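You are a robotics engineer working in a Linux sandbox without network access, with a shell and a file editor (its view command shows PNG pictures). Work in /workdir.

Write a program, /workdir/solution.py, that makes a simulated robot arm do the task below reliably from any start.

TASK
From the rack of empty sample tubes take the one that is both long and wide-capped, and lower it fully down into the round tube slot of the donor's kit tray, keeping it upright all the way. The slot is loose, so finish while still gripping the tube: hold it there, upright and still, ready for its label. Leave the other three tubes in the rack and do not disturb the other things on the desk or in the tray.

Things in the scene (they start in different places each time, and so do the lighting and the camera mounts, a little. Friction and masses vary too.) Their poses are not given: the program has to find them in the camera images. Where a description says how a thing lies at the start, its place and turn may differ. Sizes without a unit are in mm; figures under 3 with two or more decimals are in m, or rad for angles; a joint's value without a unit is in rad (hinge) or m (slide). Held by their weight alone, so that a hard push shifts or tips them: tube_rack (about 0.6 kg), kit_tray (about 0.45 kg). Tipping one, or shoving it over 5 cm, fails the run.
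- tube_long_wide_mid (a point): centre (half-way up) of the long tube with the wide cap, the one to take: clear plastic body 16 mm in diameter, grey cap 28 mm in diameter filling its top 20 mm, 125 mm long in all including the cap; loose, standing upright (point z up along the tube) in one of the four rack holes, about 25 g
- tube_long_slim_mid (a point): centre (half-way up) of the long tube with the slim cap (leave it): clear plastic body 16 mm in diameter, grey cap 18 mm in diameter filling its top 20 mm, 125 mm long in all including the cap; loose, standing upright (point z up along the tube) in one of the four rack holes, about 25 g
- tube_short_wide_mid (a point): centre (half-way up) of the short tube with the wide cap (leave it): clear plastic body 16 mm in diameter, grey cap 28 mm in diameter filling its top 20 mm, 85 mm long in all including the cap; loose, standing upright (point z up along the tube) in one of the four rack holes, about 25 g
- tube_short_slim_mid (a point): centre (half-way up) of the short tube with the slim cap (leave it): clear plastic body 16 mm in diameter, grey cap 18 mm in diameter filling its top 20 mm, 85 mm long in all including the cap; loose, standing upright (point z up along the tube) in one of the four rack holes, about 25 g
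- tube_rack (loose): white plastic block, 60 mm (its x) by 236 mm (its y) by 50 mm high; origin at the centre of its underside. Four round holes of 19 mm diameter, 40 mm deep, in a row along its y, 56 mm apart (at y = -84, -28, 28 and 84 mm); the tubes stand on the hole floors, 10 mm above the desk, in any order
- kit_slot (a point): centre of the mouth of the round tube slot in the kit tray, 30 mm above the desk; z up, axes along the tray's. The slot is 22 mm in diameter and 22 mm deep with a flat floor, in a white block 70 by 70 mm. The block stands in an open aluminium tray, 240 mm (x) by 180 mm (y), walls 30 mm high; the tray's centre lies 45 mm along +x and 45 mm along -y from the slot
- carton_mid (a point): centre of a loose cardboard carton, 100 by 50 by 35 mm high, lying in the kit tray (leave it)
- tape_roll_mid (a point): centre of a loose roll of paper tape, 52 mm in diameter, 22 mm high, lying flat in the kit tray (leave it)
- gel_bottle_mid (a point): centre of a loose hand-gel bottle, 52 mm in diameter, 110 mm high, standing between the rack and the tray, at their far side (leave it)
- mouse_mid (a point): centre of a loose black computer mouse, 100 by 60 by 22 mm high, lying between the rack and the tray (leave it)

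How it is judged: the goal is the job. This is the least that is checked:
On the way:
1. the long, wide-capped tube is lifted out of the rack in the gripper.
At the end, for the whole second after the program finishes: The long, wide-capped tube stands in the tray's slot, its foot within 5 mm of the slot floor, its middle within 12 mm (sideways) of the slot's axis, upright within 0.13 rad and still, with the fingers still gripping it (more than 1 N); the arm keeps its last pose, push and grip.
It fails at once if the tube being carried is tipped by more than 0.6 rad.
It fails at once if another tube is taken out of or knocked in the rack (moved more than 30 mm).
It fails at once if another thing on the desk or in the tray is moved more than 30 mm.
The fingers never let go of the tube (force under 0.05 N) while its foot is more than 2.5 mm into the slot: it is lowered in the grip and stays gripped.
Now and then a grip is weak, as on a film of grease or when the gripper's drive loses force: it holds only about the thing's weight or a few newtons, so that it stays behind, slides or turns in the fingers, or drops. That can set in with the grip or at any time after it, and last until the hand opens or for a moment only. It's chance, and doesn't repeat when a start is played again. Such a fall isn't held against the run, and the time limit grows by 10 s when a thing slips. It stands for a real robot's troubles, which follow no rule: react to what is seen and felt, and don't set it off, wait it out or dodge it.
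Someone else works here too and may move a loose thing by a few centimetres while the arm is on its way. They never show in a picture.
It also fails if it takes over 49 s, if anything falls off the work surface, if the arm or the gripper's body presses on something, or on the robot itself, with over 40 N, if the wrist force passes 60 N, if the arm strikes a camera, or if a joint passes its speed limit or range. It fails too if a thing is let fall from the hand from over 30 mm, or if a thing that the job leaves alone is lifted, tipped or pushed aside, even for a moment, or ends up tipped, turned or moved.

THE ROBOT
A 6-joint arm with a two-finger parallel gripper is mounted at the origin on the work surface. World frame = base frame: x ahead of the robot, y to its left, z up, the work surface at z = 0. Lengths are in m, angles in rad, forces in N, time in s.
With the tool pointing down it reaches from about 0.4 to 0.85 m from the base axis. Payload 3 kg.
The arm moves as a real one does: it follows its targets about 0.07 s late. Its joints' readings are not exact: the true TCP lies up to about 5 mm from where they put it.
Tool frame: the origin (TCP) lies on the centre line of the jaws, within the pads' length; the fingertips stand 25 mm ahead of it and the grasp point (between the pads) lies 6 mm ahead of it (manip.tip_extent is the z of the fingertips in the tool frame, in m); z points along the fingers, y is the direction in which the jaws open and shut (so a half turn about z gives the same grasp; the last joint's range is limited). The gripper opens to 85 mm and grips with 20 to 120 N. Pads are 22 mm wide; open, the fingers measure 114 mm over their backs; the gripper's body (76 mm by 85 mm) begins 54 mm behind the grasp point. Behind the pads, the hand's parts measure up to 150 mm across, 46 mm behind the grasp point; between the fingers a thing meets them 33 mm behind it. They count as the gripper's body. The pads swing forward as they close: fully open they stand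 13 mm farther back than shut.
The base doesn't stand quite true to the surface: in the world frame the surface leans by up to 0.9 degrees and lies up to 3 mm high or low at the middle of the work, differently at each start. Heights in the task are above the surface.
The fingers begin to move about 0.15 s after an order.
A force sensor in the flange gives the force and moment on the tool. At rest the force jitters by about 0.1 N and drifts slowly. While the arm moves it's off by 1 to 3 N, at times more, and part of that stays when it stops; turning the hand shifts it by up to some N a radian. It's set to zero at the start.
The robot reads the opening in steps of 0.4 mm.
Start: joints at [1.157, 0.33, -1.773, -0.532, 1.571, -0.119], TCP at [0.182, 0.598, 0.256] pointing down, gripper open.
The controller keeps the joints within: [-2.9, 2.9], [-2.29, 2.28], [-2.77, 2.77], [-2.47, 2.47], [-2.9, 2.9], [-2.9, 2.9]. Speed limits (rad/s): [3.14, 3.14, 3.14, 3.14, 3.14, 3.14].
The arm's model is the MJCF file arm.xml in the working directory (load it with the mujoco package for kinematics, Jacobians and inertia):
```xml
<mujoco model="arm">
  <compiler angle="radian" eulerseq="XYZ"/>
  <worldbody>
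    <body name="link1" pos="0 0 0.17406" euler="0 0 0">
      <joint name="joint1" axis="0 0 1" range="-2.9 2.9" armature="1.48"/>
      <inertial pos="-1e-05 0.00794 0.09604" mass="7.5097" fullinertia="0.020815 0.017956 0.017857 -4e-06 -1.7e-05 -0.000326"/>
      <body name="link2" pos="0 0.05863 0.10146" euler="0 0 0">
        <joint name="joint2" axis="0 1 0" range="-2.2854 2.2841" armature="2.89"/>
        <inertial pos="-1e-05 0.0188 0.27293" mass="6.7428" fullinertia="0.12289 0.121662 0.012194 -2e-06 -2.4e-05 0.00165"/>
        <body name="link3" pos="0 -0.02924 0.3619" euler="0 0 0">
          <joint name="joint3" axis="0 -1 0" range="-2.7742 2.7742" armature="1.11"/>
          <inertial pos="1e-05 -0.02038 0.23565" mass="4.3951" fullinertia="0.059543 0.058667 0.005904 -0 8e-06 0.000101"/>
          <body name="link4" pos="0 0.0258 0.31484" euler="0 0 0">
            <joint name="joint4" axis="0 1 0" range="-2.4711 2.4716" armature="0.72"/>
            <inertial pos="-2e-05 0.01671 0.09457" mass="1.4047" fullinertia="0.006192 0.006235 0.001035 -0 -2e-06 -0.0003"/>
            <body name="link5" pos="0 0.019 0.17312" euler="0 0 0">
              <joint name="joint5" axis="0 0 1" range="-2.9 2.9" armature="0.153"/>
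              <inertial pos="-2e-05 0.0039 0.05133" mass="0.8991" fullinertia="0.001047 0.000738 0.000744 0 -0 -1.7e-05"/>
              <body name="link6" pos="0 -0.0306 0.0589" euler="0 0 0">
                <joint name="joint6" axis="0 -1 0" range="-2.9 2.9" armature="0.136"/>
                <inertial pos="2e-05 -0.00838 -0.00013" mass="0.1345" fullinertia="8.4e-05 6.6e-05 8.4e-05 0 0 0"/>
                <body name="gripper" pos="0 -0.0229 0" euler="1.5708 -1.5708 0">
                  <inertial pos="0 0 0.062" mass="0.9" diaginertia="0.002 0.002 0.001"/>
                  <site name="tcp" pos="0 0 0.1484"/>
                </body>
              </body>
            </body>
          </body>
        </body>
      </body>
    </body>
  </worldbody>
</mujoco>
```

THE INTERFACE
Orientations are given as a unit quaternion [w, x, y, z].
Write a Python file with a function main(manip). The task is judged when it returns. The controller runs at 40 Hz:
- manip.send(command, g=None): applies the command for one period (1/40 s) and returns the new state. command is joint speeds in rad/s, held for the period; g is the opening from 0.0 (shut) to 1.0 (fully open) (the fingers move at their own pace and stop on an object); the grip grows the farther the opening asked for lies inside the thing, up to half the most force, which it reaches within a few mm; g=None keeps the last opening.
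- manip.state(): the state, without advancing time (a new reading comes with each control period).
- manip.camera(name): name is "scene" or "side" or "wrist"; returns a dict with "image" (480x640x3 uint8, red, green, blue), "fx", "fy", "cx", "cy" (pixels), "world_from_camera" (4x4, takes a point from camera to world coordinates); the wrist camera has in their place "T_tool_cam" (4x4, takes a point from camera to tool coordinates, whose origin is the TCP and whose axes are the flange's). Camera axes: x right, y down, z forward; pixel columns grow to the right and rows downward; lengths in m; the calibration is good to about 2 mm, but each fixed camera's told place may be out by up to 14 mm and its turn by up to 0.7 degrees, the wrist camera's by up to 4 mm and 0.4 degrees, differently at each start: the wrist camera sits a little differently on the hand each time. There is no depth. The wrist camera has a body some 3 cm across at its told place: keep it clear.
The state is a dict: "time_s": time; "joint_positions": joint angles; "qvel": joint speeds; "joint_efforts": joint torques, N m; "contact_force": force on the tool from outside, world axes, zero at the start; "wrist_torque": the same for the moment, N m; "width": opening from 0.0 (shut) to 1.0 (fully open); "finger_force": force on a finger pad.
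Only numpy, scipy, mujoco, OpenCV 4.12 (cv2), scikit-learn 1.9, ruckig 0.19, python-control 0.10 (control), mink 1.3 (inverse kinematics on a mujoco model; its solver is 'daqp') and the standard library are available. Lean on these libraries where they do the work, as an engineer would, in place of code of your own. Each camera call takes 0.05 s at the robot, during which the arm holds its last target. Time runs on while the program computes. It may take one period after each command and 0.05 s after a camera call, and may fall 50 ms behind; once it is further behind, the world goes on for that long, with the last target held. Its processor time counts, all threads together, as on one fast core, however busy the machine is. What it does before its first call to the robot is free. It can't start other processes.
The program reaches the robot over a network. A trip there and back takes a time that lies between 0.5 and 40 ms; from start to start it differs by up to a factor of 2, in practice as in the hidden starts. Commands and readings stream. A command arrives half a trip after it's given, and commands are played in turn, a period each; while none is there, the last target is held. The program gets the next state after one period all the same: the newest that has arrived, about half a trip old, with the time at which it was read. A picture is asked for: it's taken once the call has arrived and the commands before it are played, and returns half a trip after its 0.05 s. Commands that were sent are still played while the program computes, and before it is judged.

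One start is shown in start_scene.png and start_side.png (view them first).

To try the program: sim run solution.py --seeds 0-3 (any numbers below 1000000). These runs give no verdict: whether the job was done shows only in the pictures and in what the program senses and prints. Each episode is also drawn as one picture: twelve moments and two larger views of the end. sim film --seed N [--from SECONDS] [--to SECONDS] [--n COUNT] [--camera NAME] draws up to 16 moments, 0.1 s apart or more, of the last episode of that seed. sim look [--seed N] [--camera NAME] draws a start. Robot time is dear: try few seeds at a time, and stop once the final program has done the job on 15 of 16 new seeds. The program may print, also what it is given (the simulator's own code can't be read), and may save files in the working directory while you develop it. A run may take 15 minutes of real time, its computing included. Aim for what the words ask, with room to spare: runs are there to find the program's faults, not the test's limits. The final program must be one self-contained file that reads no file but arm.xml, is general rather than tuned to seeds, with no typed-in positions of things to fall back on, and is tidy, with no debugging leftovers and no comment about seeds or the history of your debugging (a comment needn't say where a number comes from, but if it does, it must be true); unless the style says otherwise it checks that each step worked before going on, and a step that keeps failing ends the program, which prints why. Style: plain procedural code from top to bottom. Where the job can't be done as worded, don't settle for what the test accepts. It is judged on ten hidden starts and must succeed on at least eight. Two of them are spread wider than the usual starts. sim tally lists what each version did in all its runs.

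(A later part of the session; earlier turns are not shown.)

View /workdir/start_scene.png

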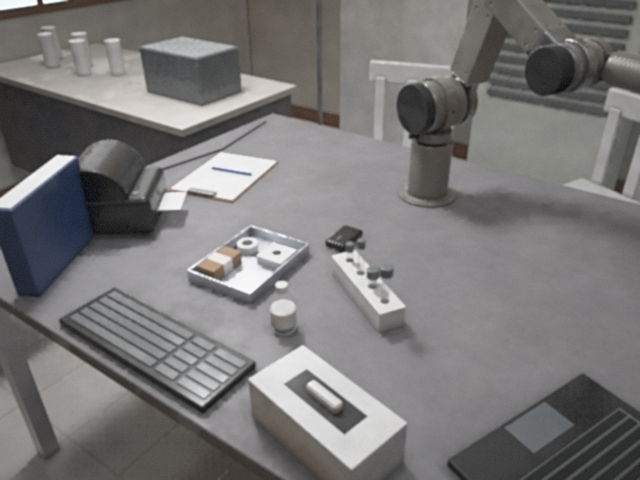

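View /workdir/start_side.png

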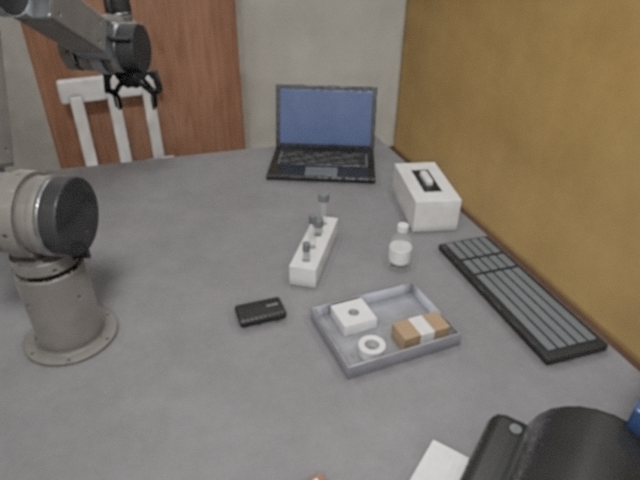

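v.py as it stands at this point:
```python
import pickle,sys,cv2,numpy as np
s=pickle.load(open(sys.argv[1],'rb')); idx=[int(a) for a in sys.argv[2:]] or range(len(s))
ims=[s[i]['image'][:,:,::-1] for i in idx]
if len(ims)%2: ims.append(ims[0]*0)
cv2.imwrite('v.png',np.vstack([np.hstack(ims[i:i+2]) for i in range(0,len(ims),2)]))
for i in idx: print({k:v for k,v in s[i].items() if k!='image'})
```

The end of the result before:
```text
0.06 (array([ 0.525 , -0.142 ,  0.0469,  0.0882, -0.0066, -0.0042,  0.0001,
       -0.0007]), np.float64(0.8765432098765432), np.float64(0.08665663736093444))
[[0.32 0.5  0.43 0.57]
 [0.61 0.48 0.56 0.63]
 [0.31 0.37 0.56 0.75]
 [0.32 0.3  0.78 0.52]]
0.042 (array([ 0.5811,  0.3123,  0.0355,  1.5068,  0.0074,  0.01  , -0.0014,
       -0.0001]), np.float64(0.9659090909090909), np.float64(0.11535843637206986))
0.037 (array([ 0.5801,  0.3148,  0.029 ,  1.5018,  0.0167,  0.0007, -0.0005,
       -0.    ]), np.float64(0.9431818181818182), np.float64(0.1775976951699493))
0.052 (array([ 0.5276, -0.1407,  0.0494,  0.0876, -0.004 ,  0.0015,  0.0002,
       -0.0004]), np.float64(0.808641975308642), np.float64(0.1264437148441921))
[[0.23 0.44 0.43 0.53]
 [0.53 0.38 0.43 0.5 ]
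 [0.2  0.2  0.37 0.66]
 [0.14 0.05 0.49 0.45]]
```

```bash
cd /workdir; cat > e2.py <<E
$(cat lib0.py vis0.py)
def main(manip):
    np.set_printoptions(precision=4,suppress=True)
    q=manip.state()['joint_positions'].copy(); shots=[]; log=[]
    F=fk(q); cur=np.r_[F[:3,3],np.arctan2(F[1,0],F[0,0])]
    def send(v,g=None):
        s=manip.send(v,g); log.append(dict(s,cmd=q.copy())); return s
    def snap(n='wrist'):
        c=manip.camera(n); s=manip.state(); c['q']=s['joint_positions']; c['name']=n; c['s']=s; shots.append(c); return mkview(c) if n=='wrist' else None
    def wait(n,g=None):
        for i in range(n): s=send(np.zeros(6),g)
        return s
    def go(p,yaw,T,w=14,guard=False):
        nonlocal q,cur
        n=int(T*40); a=cur.copy(); b=np.r_[p,yaw]; f0=manip.state()['contact_force']
        for i in range(1,n+1):
            u=i/n; cur=a+(b-a)*u**3*(10-15*u+6*u*u); qn=ik(down(cur[:3],cur[3]),q); v=(qn-q)*40; q=qn; s=send(v)
            if guard and s['contact_force'][2]-f0[2]>4: print('contact',cur); break
        wait(w)
    try:
        vs=[]
        go([0.55,0.2,0.42],0,1.6); vs.append(snap())
        go([0.55,-0.2,0.42],0,1.3); vs.append(snap())
        r,v=max(((search(v,RACK)[0],v) for v in vs),key=lambda t:t[0][0]); x=refine(v,RACK,r[1])[0]; print(r,x); T=frame(x)
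        def off(p): l=np.linalg.inv(T)@[*p[:3],1]; return abs(l[0])>.07 or abs(l[1])>.16
        r,v=max(((r,v) for v in vs for r in search(v,SLOT) if off(r[1])),key=lambda t:t[0][0]); sl=refine(v,SLOT,r[1])[0]; print(r,sl)
        b=np.arctan2(x[1],x[0]); yaw=(x[3]+np.pi/2-b+np.pi/2)%np.pi-np.pi/2+b; u=np.array([np.cos(yaw),np.sin(yaw),0])
        go(np.r_[x[:2],.30]-u*.05,yaw,1.8); v=snap(); x=refine(v,RACK,search(v,RACK)[0][1])[0]; tb=table(v,x); print(x,tb.round(2)); T=frame(x)
        cap=(T@[0,HOLES[tb[:,0].argmax()],.085,1])[:3]
        go(cap+[0,0,.06]-u*.066,yaw,1.0); v=snap()
        go(cap+[0,0,.06],yaw-np.sign(yaw-b)*1.5,1.4); v=snap()
        go(cap+[0,0,.06],yaw,1.4); v=snap(); x=refine(v,RACK,x)[0]; print(x); T=frame(x); cap=(T@[0,HOLES[tb[:,0].argmax()],.085,1])[:3]
        go(cap+[0,0,-.010],yaw,1.0); v=snap()
        s=wait(40,0.0); print(s); snap()
        go(cap+[0,0,.06],yaw,1.0); snap()
        go(cap+[0,0,.15],yaw,.8); snap()
        y2=np.arctan2(sl[1],sl[0])
        go(np.r_[sl[:2],.27],y2,2.0); v=snap()
        go(np.r_[sl[:2],.19],y2,.8); v=snap(); sl=refine(v,SLOT,search(v,SLOT)[0][1])[0]; print(sl)
        go(sl[:3]+[0,0,.125],y2,.8); v=snap(); snap('side'); snap('scene')
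        go(sl[:3]+[0,0,.085],y2,2.5,guard=True); v=snap()
    finally:
        import zlib
        nm='data/e2_%d'%(zlib.crc32(shots[0]['image'].tobytes())%10000); print(nm)
        pickle.dump(shots,open(nm+'.pkl','wb')); pickle.dump(log,open(nm+'.log','wb'))
E
sim run e2.py --seeds 4-5; ls data
```

```text
seed 4: ran (24.72 s, 0.22 s of it while the program computed)
  peaks (forces smoothed over 0.04 s; joint_speed as a share of its limit): {'wrist_N': 20.37, 'joint_speed': 0.68}
  printed:
    (np.float64(0.7359126072404575), array([0.5237, 0.3115, 0.05  , 0.2618]), np.float64(0.7896337686985851), np.float64(0.6858462580545641)) [ 0.5236  0.312   0.0478  0.2604 -0.0032 -0.0038 -0.     -0.0005]
    (np.float64(0.8472245204091389), array([ 0.4905, -0.0974,  0.03  ,  1.3875]), np.float64(0.8095171642856884), np.float64(0.8866882873519638)) [ 0.4919 -0.0958  0.0338  1.3681 -0.0204  0.0258 -0.0011 -0.    ]
    [ 0.5234  0.3117  0.0478  0.2585 -0.0067  0.0073  0.0006  0.0001] [[0.32 0.37 0.48 0.69]
     [0.46 0.52 0.75 0.5 ]
     [0.24 0.85 0.34 0.71]
     [0.62 0.4  0.43 0.39]]
    [ 0.5237  0.3112  0.0483  0.2588 -0.0031  0.004   0.0003  0.0001]
    {'time_s': 13.625, 'joint_positions': array([ 0.5476,  0.608 , -1.8664, -0.9052,  1.5708, -1.2845]), 'qvel': array([ 0.0006,  0.0002, -0.0009,  0.0008, -0.0008,  0.0019]), 'joint_efforts': array([-13.0587, -23.9984,   1.3953, -12.3777,  -0.1009,  -1.2816]), 'contact_force': array([ 1.9708, -1.6567,  3.4076]), 'wrist_torque': array([-0.0979,  0.1164, -0.0026]), 'finger_force': 58.63338922150433, 'width': 0.30847775175644027}
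    [ 0.492  -0.0964  0.0281  1.3614  0.0556 -0.0539 -0.0001  0.    ]
    contact [ 0.492  -0.0964  0.1207 -0.1924]
    data/e2_5113
seed 5: ran (25.09 s, 0.21 s of it while the program computed)
  peaks (forces smoothed over 0.04 s; joint_speed as a share of its limit): {'wrist_N': 6.63, 'joint_speed': 0.68}
  printed:
    (np.float64(0.7123349656146608), array([ 0.5064, -0.2692,  0.05  ,  2.5133]), np.float64(0.8032073938578652), np.float64(0.6317435660048626)) [ 0.5035 -0.271   0.04    2.5095 -0.0044 -0.0331 -0.0002 -0.0008]
    (np.float64(0.6773551727686499), array([0.5175, 0.3766, 0.03  , 1.2566]), np.float64(0.5025570770707303), np.float64(0.9129510875674609)) [ 0.5195  0.3727  0.0406  1.2766  0.005  -0.0157 -0.001  -0.    ]
    [ 0.5057 -0.2678  0.0437  2.5122  0.0026 -0.0051  0.0003 -0.0001] [[0.58 0.44 0.49 0.41]
     [0.25 0.86 0.32 0.79]
     [0.3  0.42 0.36 0.76]
     [0.41 0.32 0.74 0.48]]
    [ 0.5037 -0.2685  0.0414  2.5124  0.0033 -0.0179  0.0002 -0.0002]
    {'time_s': 13.6, 'joint_positions': array([-0.476 ,  0.534 , -2.0516, -1.0164,  1.5708, -1.4146]), 'qvel': array([ 0.0004,  0.0011, -0.0004, -0.0014, -0.0015,  0.0002]), 'joint_efforts': array([-16.0297, -19.837 ,   0.6655, -12.4164,  -0.163 ,  -1.3328]), 'contact_force': array([1.0373, 0.5502, 3.1609]), 'wrist_torque': array([ 0.1117,  0.0586, -0.0117]), 'finger_force': 58.64470900967717, 'width': 0.30847775175644027}
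    [ 0.5185  0.3781  0.0363  1.2868 -0.0027 -0.0162 -0.0003 -0.    ]
    contact [0.5185 0.3781 0.1224 0.6223]
    data/e2_3557
seed 4 drawn, picture: /workdir/pics/film_5_4.png
seed 5 drawn, picture: /workdir/pics/film_5_5.png
2 run
e1_571235.pkl
e2_3557.log
e2_3557.pkl
e2_5113.log
e2_5113.pkl
```

```bash
cd /workdir; cat > v.py <<'E'
import pickle,sys,cv2,numpy as np
s=pickle.load(open(sys.argv[2],'rb')); idx=[int(a) for a in sys.argv[3:]] or range(len(s))
ims=[s[i]['image'][:,:,::-1] for i in idx]
while len(ims)%3: ims.append(ims[0]*0)
cv2.imwrite(sys.argv[1],np.vstack([np.hstack(ims[i:i+3]) for i in range(0,len(ims),3)]))
E
python v.py v.png data/e2_5113.pkl 2 3 4 5 6 7 8 9 10 11 12 15;python v.py v2.png data/e2_3557.pkl 0 2 3 5 6 7 8 9 10 11 12 15
```

View /workdir/v.png

View /workdir/v2.png

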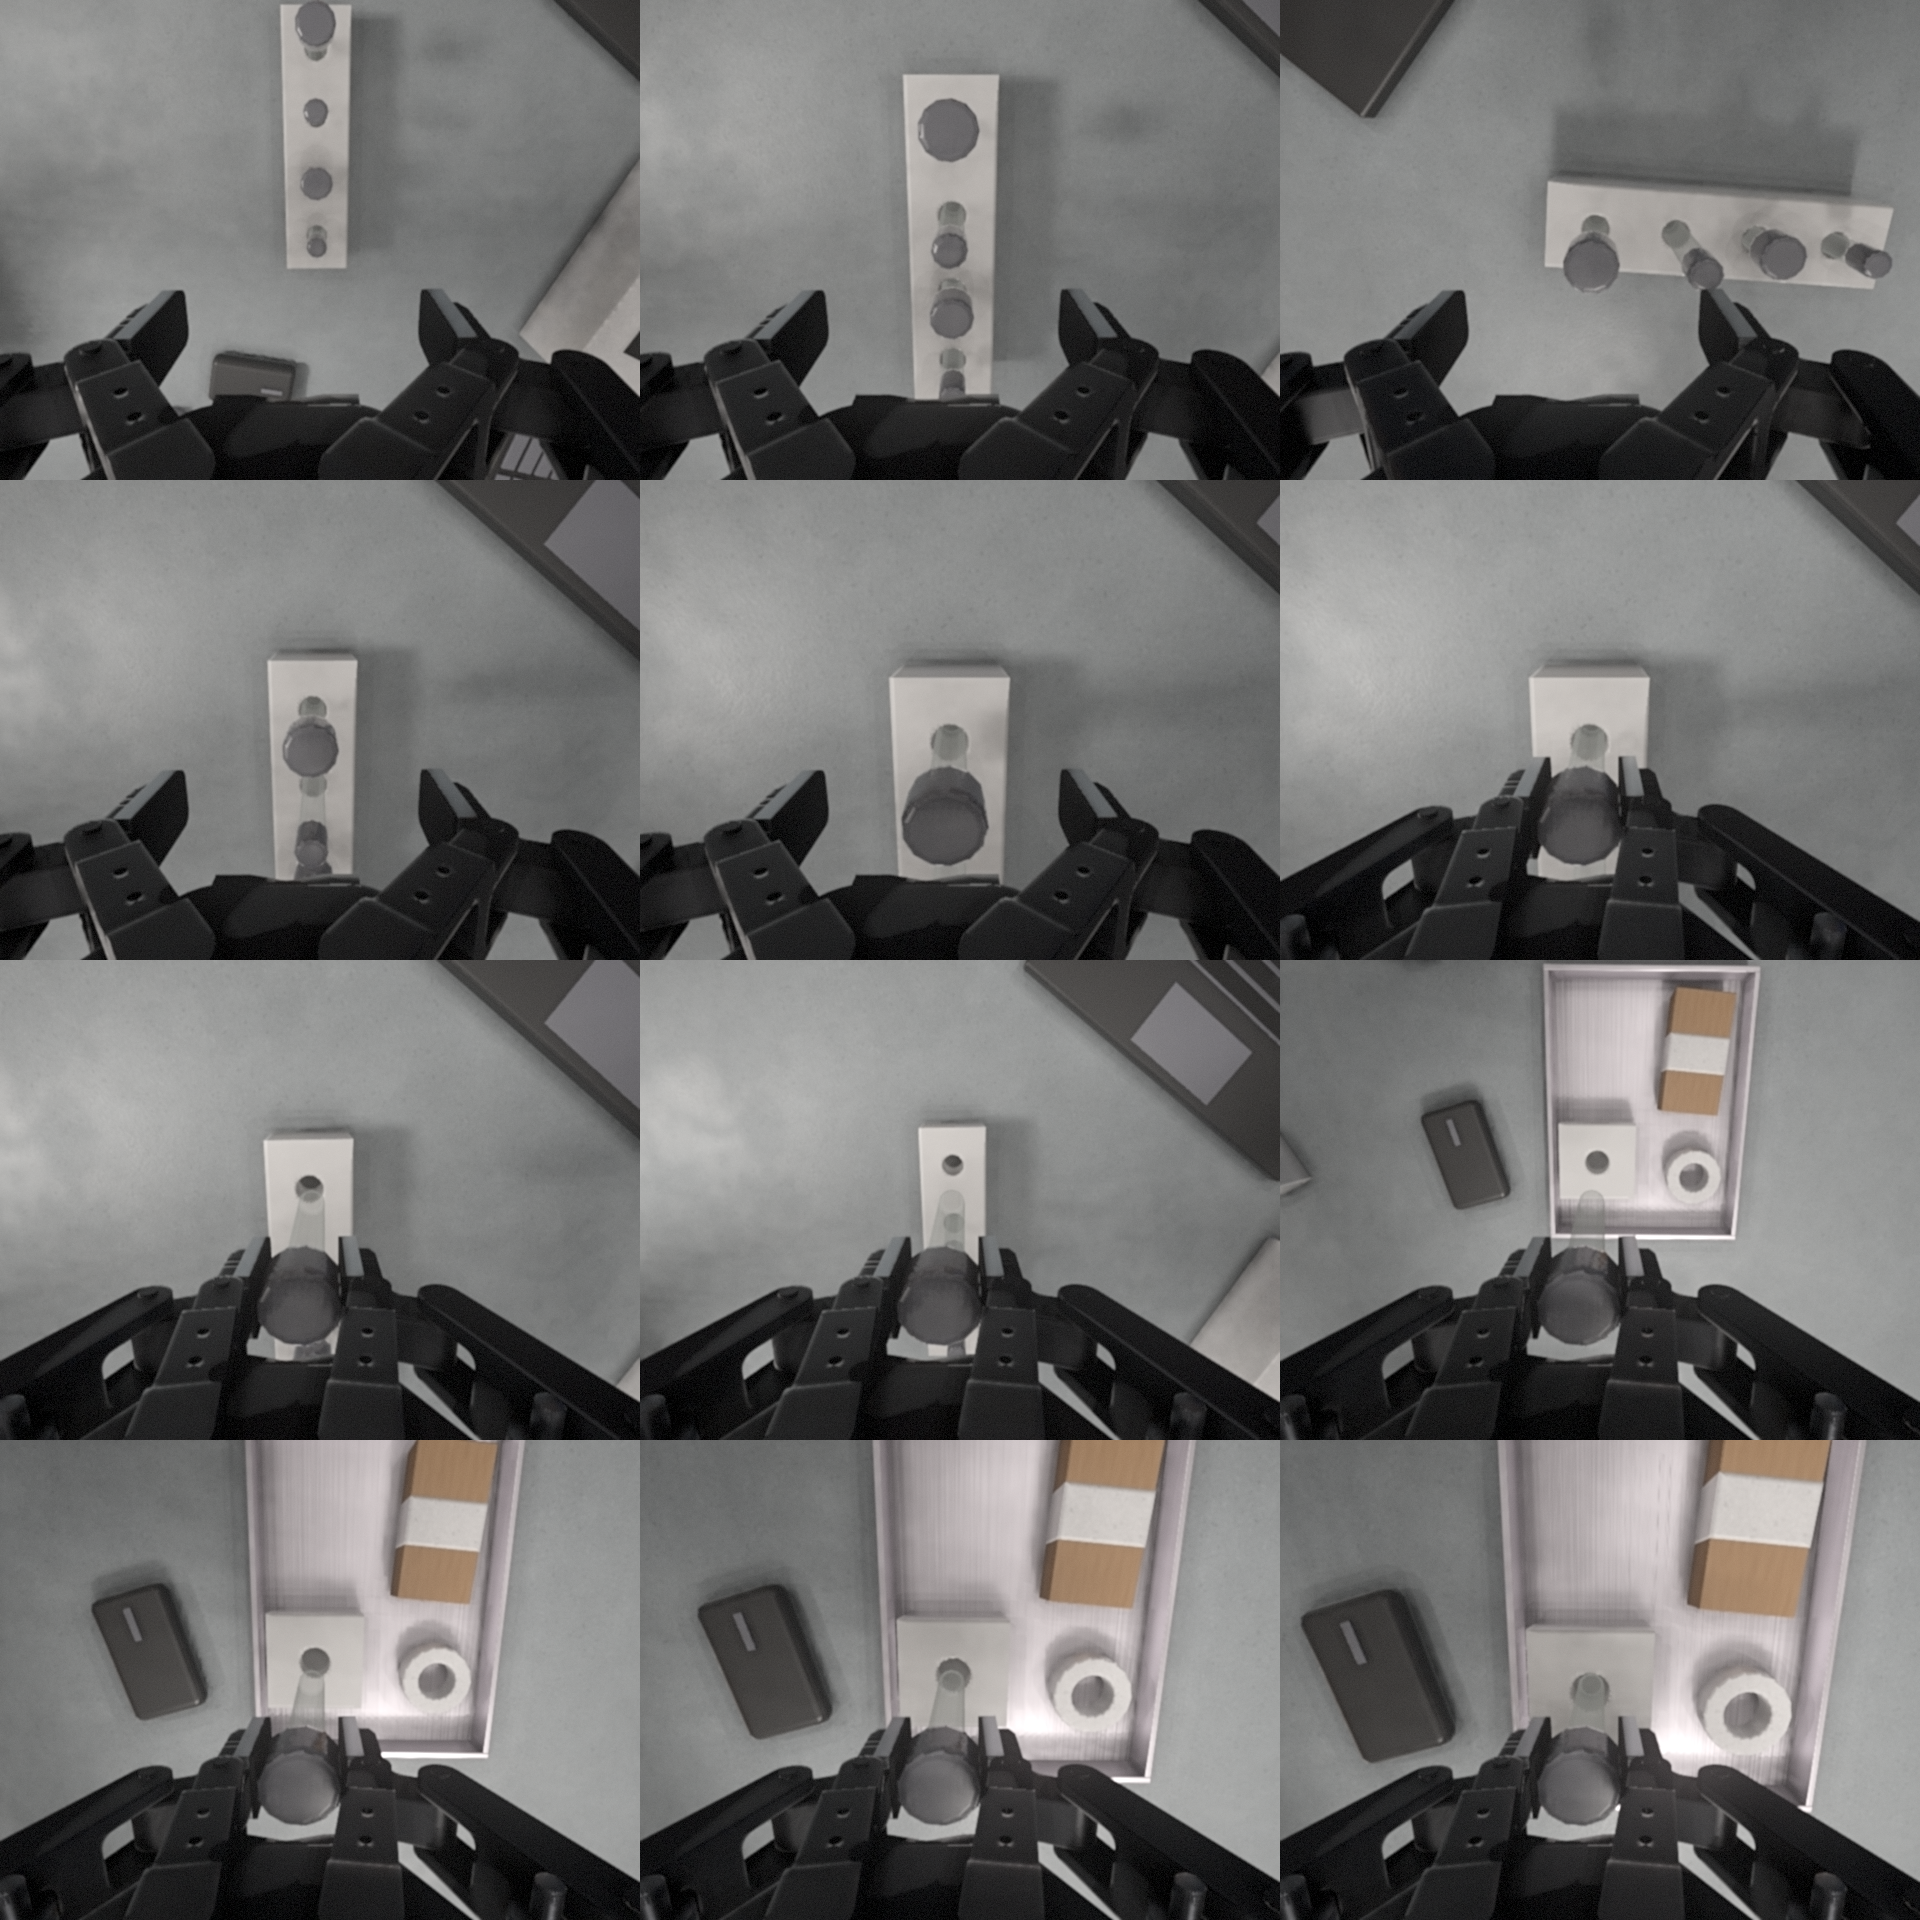

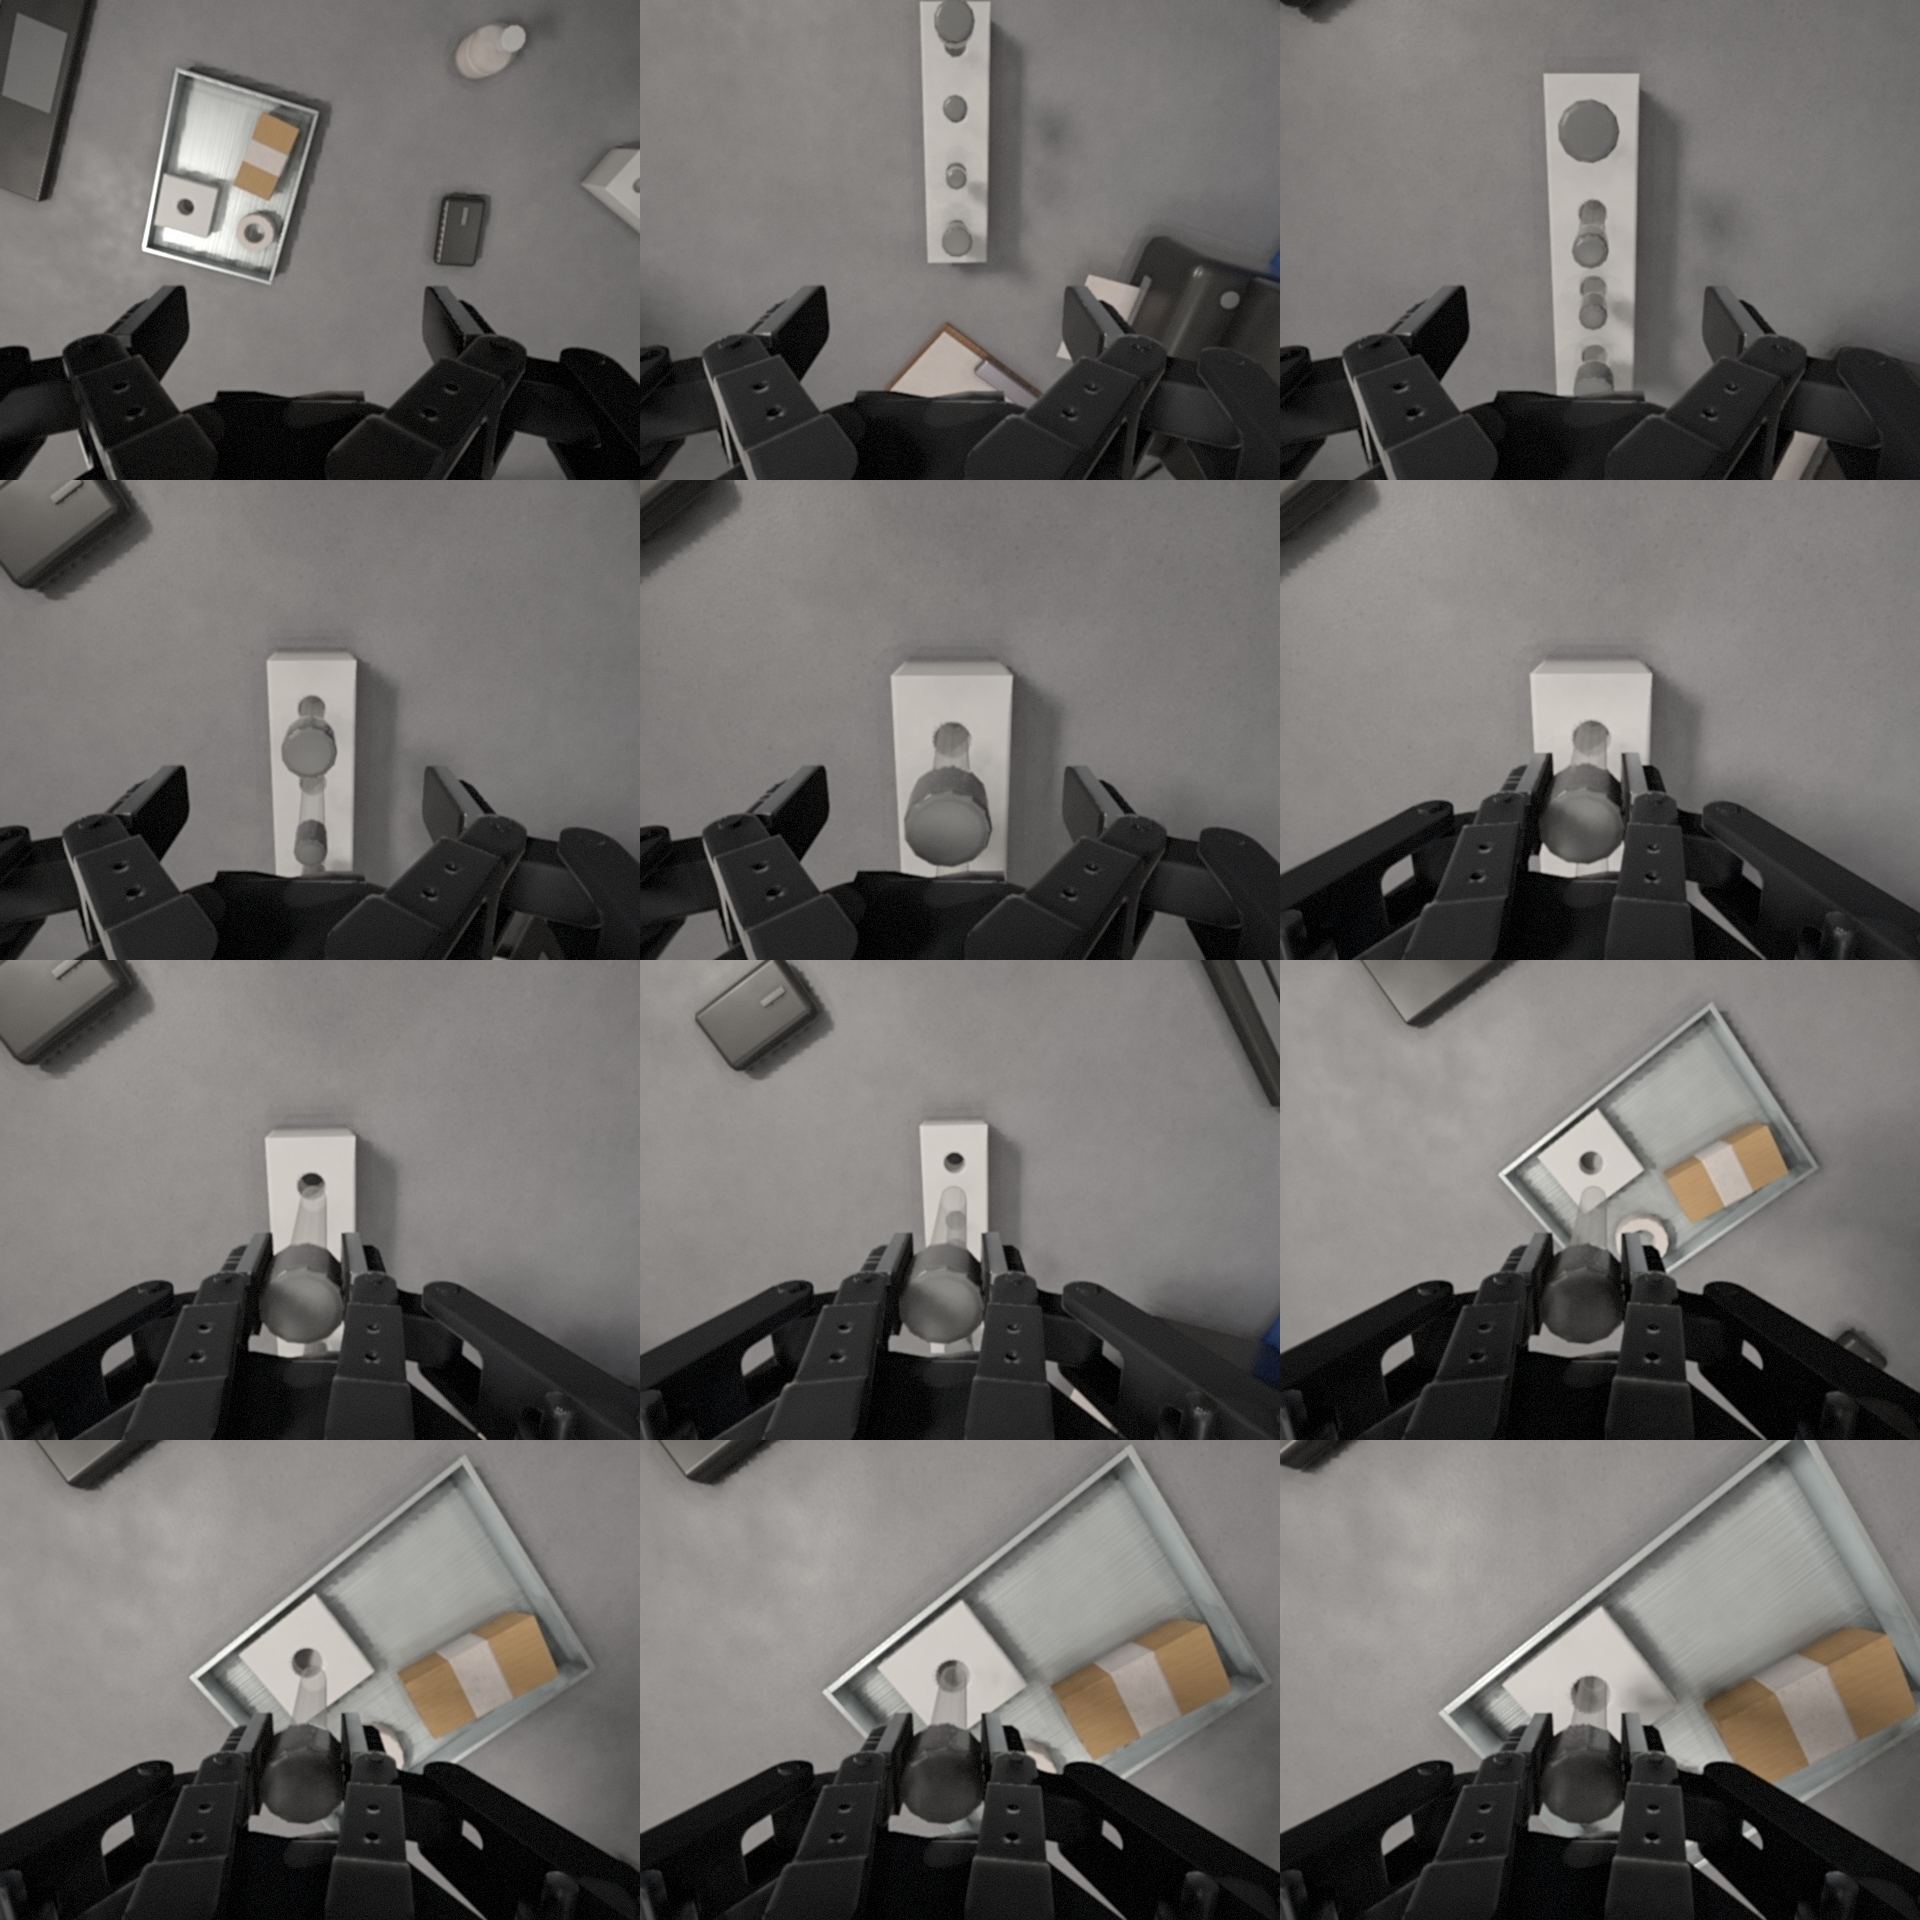

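```bash
cd /workdir; cat > t1.py <<E
$(cat lib0.py)
np.set_printoptions(precision=4,suppress=True,linewidth=200)
rows=[]
for f in ('5113','3557'):
    s=pickle.load(open(f'data/e2_{f}.pkl','rb')); print(s[0]['T_tool_cam'],s[0]['fx'],s[0]['cx'])
    rows.append(np.hstack([cv2.resize(s[i]['image'][190:400,255:365,::-1],None,fx=3,fy=3,interpolation=cv2.INTER_CUBIC) for i in (7,8,9,10,11,12)]))
    L=pickle.load(open(f'data/e2_{f}.log','rb'))
    for l in L[-75::3]: print(round(l['time_s'],2),fk(l['joint_positions'])[:3,3]*1e3,(fk(l['joint_positions'])[:3,3]-fk(l['cmd'])[:3,3])*1e3,l['contact_force'].round(1),l['wrist_torque'].round(2),round(l['finger_force'],1),round(l['width'],3))
    for l in L:
        if 12.4<l['time_s']<15 and round(l['time_s']*40)%3==0: print(round(l['time_s'],2),(fk(l['joint_positions'])[:3,3]-fk(l['cmd'])[:3,3])*1e3,l['contact_force'].round(1),round(l['finger_force'],1),round(l['width'],3))
cv2.imwrite('v.png',np.vstack(rows))
E
python t1.py
```

View /workdir/v.png

```text
[[ 0.0005 -0.9652 -0.2614  0.0658]
 [ 1.      0.0001  0.0015  0.0078]
 [-0.0014 -0.2614  0.9652 -0.1176]
 [ 0.      0.      0.      1.    ]] 392.19472270357863 325.45168727924994
21.5 [492.2467 -96.8186 153.4438] [ 0.2189 -0.4526  0.567 ] [1.  7.5 0.1] [ 0.23 -0.03 -0.08] 58.9 0.308
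21.57 [492.2465 -96.8164 153.4437] [ 0.2187 -0.4504  0.8343] [1.1 7.3 0. ] [ 0.23 -0.03 -0.06] 58.9 0.308
21.65 [492.4349 -96.8829 153.4986] [ 0.4072 -0.5169  1.3207] [0.7 7.6 0. ] [ 0.24 -0.   -0.07] 58.9 0.308
21.73 [492.6689 -96.9687 153.1683] [ 0.6412 -0.6028  1.6085] [1.  7.4 0.3] [ 0.24 -0.03 -0.09] 58.9 0.308
21.8 [492.2424 -96.8139 152.0799] [ 0.2147 -0.448   1.3387] [0.8 7.6 0.3] [ 0.23 -0.02 -0.07] 58.9 0.308
21.88 [492.1618 -96.7857 151.1374] [ 0.1342 -0.4198  1.4217] [ 0.9  7.4 -0. ] [ 0.23 -0.02 -0.08] 58.9 0.308
21.95 [492.1849 -96.7952 150.1021] [ 0.1574 -0.4293  1.6178] [0.8 7.4 0.5] [ 0.24 -0.03 -0.08] 58.9 0.308
22.02 [492.204  -96.8015 148.8648] [ 0.1767 -0.4356  1.811 ] [1.3 8.1 0.4] [ 0.23 -0.03 -0.07] 58.9 0.308
22.1 [492.2174 -96.807  147.4252] [ 0.1901 -0.4412  1.9882] [1.  7.4 0.4] [ 0.24 -0.03 -0.08] 58.9 0.308
22.18 [492.2297 -96.8111 145.8044] [ 0.2026 -0.4453  2.1531] [ 1.4  7.5 -0. ] [ 0.24 -0.02 -0.07] 58.9 0.308
22.25 [492.2369 -96.8114 144.012 ] [ 0.2099 -0.4457  2.2936] [ 1.4  8.1 -0.1] [ 0.23 -0.02 -0.06] 58.9 0.308
22.32 [492.2418 -96.8157 142.0722] [ 0.2148 -0.45    2.4085] [ 1.3  7.5 -0.1] [ 0.22 -0.03 -0.07] 58.9 0.308
22.4 [492.2453 -96.8162 140.0091] [ 0.2185 -0.4506  2.494 ] [1.6 7.5 0.5] [ 0.23 -0.04 -0.07] 58.9 0.308
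22.48 [492.2482 -96.8184 137.8549] [ 0.2214 -0.4528  2.5522] [ 0.9  7.8 -0.2] [ 0.24 -0.02 -0.07] 58.9 0.308
22.55 [492.2506 -96.8184 135.6385] [ 0.2228 -0.4524  2.5806] [1.3 7.4 0. ] [ 0.24 -0.03 -0.06] 58.9 0.308
22.62 [492.2525 -96.8181 133.3896] [ 0.2247 -0.4521  2.5763] [1.1 7.5 0.3] [ 0.24 -0.03 -0.07] 58.9 0.308
22.7 [492.2544 -96.8195 131.1453] [ 0.2276 -0.4539  2.5442] [1.1 7.2 0.2] [ 0.23 -0.04 -0.07] 58.9 0.308
22.77 [492.2568 -96.8192 128.936 ] [ 0.2299 -0.4535  2.4835] [0.9 7.8 0.7] [ 0.23 -0.02 -0.06] 58.9 0.308
22.85 [492.2567 -96.8199 126.7862] [ 0.2297 -0.4542  2.3885] [ 0.7  7.2 -0.1] [ 0.23 -0.03 -0.07] 58.9 0.308
22.93 [492.2592 -96.8226 124.7376] [ 0.2321 -0.4569  2.2728] [ 1.3  6.9 -0.2] [ 0.22 -0.02 -0.06] 58.9 0.308
23.0 [492.378  -96.8597 122.9509] [ 0.3508 -0.4939  2.2718] [ 0.4  8.  12.7] [ 0.3   0.04 -0.07] 60.2 0.308
23.07 [493.473  -97.2371 122.867 ] [ 1.4458 -0.8713  2.188 ] [ 0.1  8.6 19.9] [ 0.59  0.21 -0.08] 60.6 0.308
23.15 [493.617  -97.2844 122.8586] [ 1.5898 -0.9186  2.1796] [ 0.1  8.7 20.9] [ 0.62  0.23 -0.07] 60.6 0.308
23.23 [493.6142 -97.2859 122.8566] [ 1.5869 -0.9201  2.1775] [ 0.1  8.7 20.7] [ 0.64  0.23 -0.06] 60.6 0.308
23.3 [493.6145 -97.2843 122.8562] [ 1.5873 -0.9185  2.1771] [ 0.   8.8 20.7] [ 0.63  0.24 -0.06] 60.6 0.308
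12.46 [0.0196 0.7172 0.5599] [ 2.6 -1.6  0.3] 0.0 1.0
12.53 [-0.0308  0.6845  0.5058] [ 2.6 -1.7  0.4] 0.0 1.0
12.68 [-0.0865  0.6521  0.4496] [ 2.7 -1.5  0.2] 0.0 1.0
12.75 [-0.1052  0.6429  0.4291] [ 2.4 -1.5  0.4] 0.0 1.0
12.82 [-0.1096  0.6389  0.4265] [ 2.5 -1.6  0.2] 0.0 0.959
12.9 [-0.107   0.6395  0.4292] [ 2.6 -1.5  0.4] 0.0 0.842
12.97 [-0.108   0.6402  0.4269] [ 2.6 -1.7  0.3] 0.0 0.721
13.05 [-0.1085  0.638   0.4264] [ 2.4 -1.5  0.5] 0.0 0.588
13.12 [-0.1059  0.6378  0.4289] [ 2.8 -1.6  0.3] 0.0 0.454
13.2 [-0.0933  0.6528  0.4521] [ 2.1 -1.9  6.4] 33.6 0.317
13.28 [0.0075 0.7112 0.5912] [ 1.9 -1.7  3.3] 58.6 0.308
13.35 [0.0039 0.7116 0.5869] [ 1.9 -1.9  3.4] 58.6 0.308
13.43 [0.0039 0.7133 0.589 ] [ 2.  -1.6  3.4] 58.6 0.308
13.5 [0.0033 0.7112 0.5858] [ 1.8 -1.8  3.3] 58.6 0.308
13.57 [0.0033 0.7119 0.5873] [ 1.9 -1.8  3.3] 58.6 0.308
13.72 [0.0033 0.714  0.5784] [ 1.8 -1.8  3.5] 58.6 0.308
13.79 [ 0.0047  0.7127 -0.0113] [ 2.  -1.8  3.4] 58.6 0.308
13.87 [ 0.0059  0.7121 -2.2466] [ 2.1 -1.8  3.3] 58.6 0.308
13.94 [-0.04    0.6738 -6.1214] [ 2.9 -1.7 -0.2] 58.8 0.308
14.02 [-1.2048 -0.0396 -9.7985] [ 2.9 -1.4 -0.1] 58.9 0.308
14.09 [ -2.6474  -0.9066 -12.6486] [ 3.3 -0.7 -2.2] 58.9 0.308
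14.17 [ -2.3666  -1.0948 -13.1551] [ 3.5 -2.  -0.5] 58.9 0.308
14.24 [ -1.9441  -1.1955 -13.0395] [ 2.7 -2.2 -0.5] 58.9 0.308
14.32 [ -1.7983  -1.2203 -12.4166] [ 2.3 -1.7 -0.9] 58.9 0.308
14.39 [ -1.6944  -1.1897 -11.0151] [ 2.7 -2.  -0.2] 58.9 0.308
14.47 [-1.567  -1.1148 -8.9205] [ 2.1 -3.2  0.8] 58.9 0.308
14.54 [-1.0846 -0.8229 -5.8261] [ 2.  -2.1  0.5] 58.9 0.308
14.62 [-0.6167 -0.5364 -2.8578] [ 2.5 -1.6  0.7] 58.9 0.308
14.69 [-0.3281 -0.363  -0.9349] [ 2.2 -1.7 -0.4] 58.9 0.308
14.77 [-0.1727 -0.27   -0.3337] [ 2.6 -2.1 -0.5] 58.9 0.308
14.84 [-0.0688 -0.2057 -0.1727] [ 2.5 -1.9 -0.3] 58.9 0.308
14.92 [ 0.0382 -0.1395  0.0061] [ 2.6 -2.  -0.5] 58.9 0.308
14.99 [ 0.1251 -0.0885  0.1746] [ 2.4 -1.9 -0.5] 58.9 0.308
[[ 0.0005 -0.9652 -0.2614  0.0658]
 [ 1.      0.0001  0.0015  0.0078]
 [-0.0014 -0.2614  0.9652 -0.1176]
 [ 0.      0.      0.      1.    ]] 392.19472270357863 325.45168727924994
21.88 [518.7046 378.2467 158.6552] [0.1822 0.1093 1.5061] [ 3.2  0.  -0.1] [-0.   -0.18 -0.03] 58.9 0.308
21.95 [518.7244 378.257  157.4684] [0.2021 0.1197 1.6845] [ 3.3 -0.6 -0.1] [-0.01 -0.19 -0.04] 58.9 0.308
22.02 [518.7367 378.2684 156.0769] [0.2144 0.1312 1.8494] [ 3.  -0.4  0.4] [-0.02 -0.17 -0.01] 58.9 0.308
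22.1 [518.7492 378.2696 154.4968] [0.2269 0.1324 2.0011] [ 3.4 -0.2  0.1] [-0.01 -0.16 -0.03] 58.9 0.308
22.18 [518.7541 378.2757 152.7384] [0.2319 0.1385 2.1291] [3.2 0.1 0. ] [-0.   -0.17 -0.04] 58.9 0.308
22.25 [518.7592 378.2796 150.833 ] [0.2371 0.1425 2.2408] [3.2 0.1 0.5] [ 0.01 -0.18 -0.04] 58.9 0.308
22.32 [518.7641 378.2791 148.7961] [0.2421 0.142  2.3244] [ 3.2 -0.1  0.2] [-0.01 -0.19 -0.04] 58.9 0.308
22.4 [518.765  378.2814 146.6587] [0.243  0.1443 2.3817] [2.9 0.1 0.5] [-0.   -0.17 -0.03] 58.9 0.308
22.48 [518.7662 378.2824 144.4537] [0.2442 0.1453 2.414 ] [ 2.6 -0.2  0.1] [-0.01 -0.17 -0.03] 58.9 0.308
22.55 [518.7577 378.2788 142.2023] [0.2357 0.1417 2.4109] [ 2.4 -0.9  0. ] [-0.03 -0.07 -0.03] 58.9 0.308
22.62 [518.7374 378.2686 139.92  ] [0.2153 0.1315 2.3553] [ 2.4 -0.4  0.4] [-0.02 -0.05 -0.03] 58.9 0.308
22.7 [518.7458 378.2739 137.7093] [0.2238 0.1368 2.3179] [2.6 0.2 0.3] [-0.04 -0.05 -0.05] 58.9 0.308
22.77 [518.7511 378.2794 135.5517] [0.229  0.1422 2.2496] [ 2.5 -0.2  0.2] [-0.04 -0.01 -0.04] 58.9 0.308
22.85 [518.7593 378.2802 133.4839] [0.2371 0.143  2.1582] [ 2.3 -0.3  0.1] [-0.05 -0.06 -0.04] 58.9 0.308
22.93 [518.7642 378.2855 131.5336] [0.242  0.1483 2.0453] [ 2.2 -0.4  0.1] [-0.07 -0.04 -0.03] 58.9 0.308
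23.0 [518.7694 378.2868 129.7241] [0.2471 0.1496 1.9111] [ 2.6 -0.2 -0.3] [-0.04 -0.04 -0.04] 58.9 0.308
23.07 [518.7728 378.2877 128.0812] [0.2504 0.1504 1.7625] [ 2.6 -0.4 -0.4] [-0.05 -0.05 -0.03] 58.9 0.308
23.15 [518.7745 378.2901 126.6175] [0.2521 0.1528 1.5977] [ 2.2 -0.3 -0.1] [-0.04 -0.05 -0.04] 58.9 0.308
23.23 [518.7786 378.291  125.3548] [0.2562 0.1536 1.4295] [ 2.4 -0.3  0.5] [-0.04 -0.04 -0.03] 58.9 0.308
23.3 [518.779  378.2933 124.2945] [0.2564 0.1559 1.2564] [ 1.8 -0.1  0. ] [-0.04 -0.02 -0.02] 58.9 0.308
23.38 [518.866  378.3397 123.5753] [0.3435 0.2023 1.2211] [ 2.3 -0.4  5.3] [-0.06  0.02 -0.04] 59.3 0.308
23.45 [519.1359 378.4972 123.5527] [0.6134 0.3598 1.1985] [ 2.  -0.5  7. ] [-0.07  0.12 -0.03] 59.5 0.308
23.52 [519.1511 378.505  123.5518] [0.6286 0.3676 1.1976] [ 1.9 -0.4  7. ] [-0.08  0.11 -0.03] 59.5 0.308
23.6 [519.1526 378.5057 123.5536] [0.63   0.3683 1.1994] [ 1.9 -0.5  7. ] [-0.09  0.12 -0.02] 59.5 0.308
23.68 [519.1513 378.5062 123.5522] [0.6288 0.3688 1.198 ] [ 1.8 -0.5  7.1] [-0.08  0.11 -0.03] 59.5 0.308
12.46 [0.9999 1.2978 0.5302] [1.8 0.2 0. ] 0.0 1.0
12.53 [0.7298 0.7543 0.4786] [ 1.7 -0.   0.1] 0.0 1.0
12.68 [0.4293 0.1579 0.421 ] [1.6 0.1 0.2] 0.0 1.0
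12.75 [0.3502 0.0028 0.4055] [1.5 0.2 0.2] 0.0 1.0
12.82 [ 0.3032 -0.0895  0.3969] [1.5 0.2 0.1] 0.0 0.909
12.9 [ 0.2681 -0.1316  0.3813] [1.4 0.3 0.3] 0.0 0.788
12.97 [ 0.248  -0.1529  0.3697] [1.6 0.2 0.2] 0.0 0.663
13.05 [ 0.2394 -0.1603  0.3666] [1.6 0.3 0.3] 0.0 0.529
13.12 [ 0.234  -0.1614  0.3626] [1.4 0.3 0.1] 0.0 0.392
13.2 [ 0.3491 -0.2244  0.5155] [1.2 0.8 3.3] 58.6 0.308
13.28 [ 0.3591 -0.2287  0.5297] [1.2 0.5 3.1] 58.6 0.308
13.35 [ 0.359  -0.2271  0.5292] [1.2 0.7 3.1] 58.6 0.308
13.43 [ 0.3593 -0.2292  0.5303] [1.2 0.5 3. ] 58.6 0.308
13.5 [ 0.3577 -0.2271  0.5253] [1.1 0.5 3.2] 58.6 0.308
13.57 [ 0.359  -0.2274  0.529 ] [1.1 0.4 3. ] 58.6 0.308
13.73 [ 0.359 -0.229  0.266] [1.  0.4 3.3] 58.6 0.308
13.81 [ 0.3607 -0.2299 -1.3331] [1.3 0.4 3.1] 58.6 0.308
13.88 [ 0.3974 -0.2524 -4.5463] [ 2.2 -0.1  0.2] 58.8 0.308
13.96 [-0.6415  0.2803 -7.8244] [ 3.  -0.4 -1.1] 58.9 0.308
14.03 [ -2.1425   1.0564 -10.5638] [ 2.4 -0.2 -1.4] 58.9 0.308
14.11 [ -2.5644   1.273  -11.8529] [ 1.   0.3 -0.8] 58.9 0.308
14.18 [ -2.4415   1.215  -12.1849] [1.2 1.3 0.1] 58.9 0.308
14.26 [ -2.3473   1.1661 -11.8853] [ 2.   0.2 -1.3] 58.9 0.308
14.33 [ -2.2495   1.1153 -10.85  ] [ 1.9  0.1 -0. ] 58.9 0.308
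14.41 [-2.1679  1.0733 -9.2215] [2.3 0.  0.1] 58.9 0.308
14.48 [-1.9521  0.9623 -7.0032] [ 1.8  0.  -0.5] 58.9 0.308
14.56 [-1.3431  0.6488 -4.1033] [ 1.8 -0.2  0.5] 58.9 0.308
14.63 [-0.8379  0.388  -1.7935] [1.9 0.1 0.1] 58.9 0.308
14.71 [-0.5325  0.2297 -0.7632] [ 1.6  0.1 -0.1] 58.9 0.308
14.78 [-0.3441  0.1341 -0.4445] [ 1.6 -0.2 -0.3] 58.9 0.308
14.86 [-0.1841  0.051  -0.1977] [ 1.5 -0.  -0.4] 58.9 0.308
14.93 [-0.0555 -0.0163  0.0213] [ 1.2  0.  -0.2] 58.9 0.308
```

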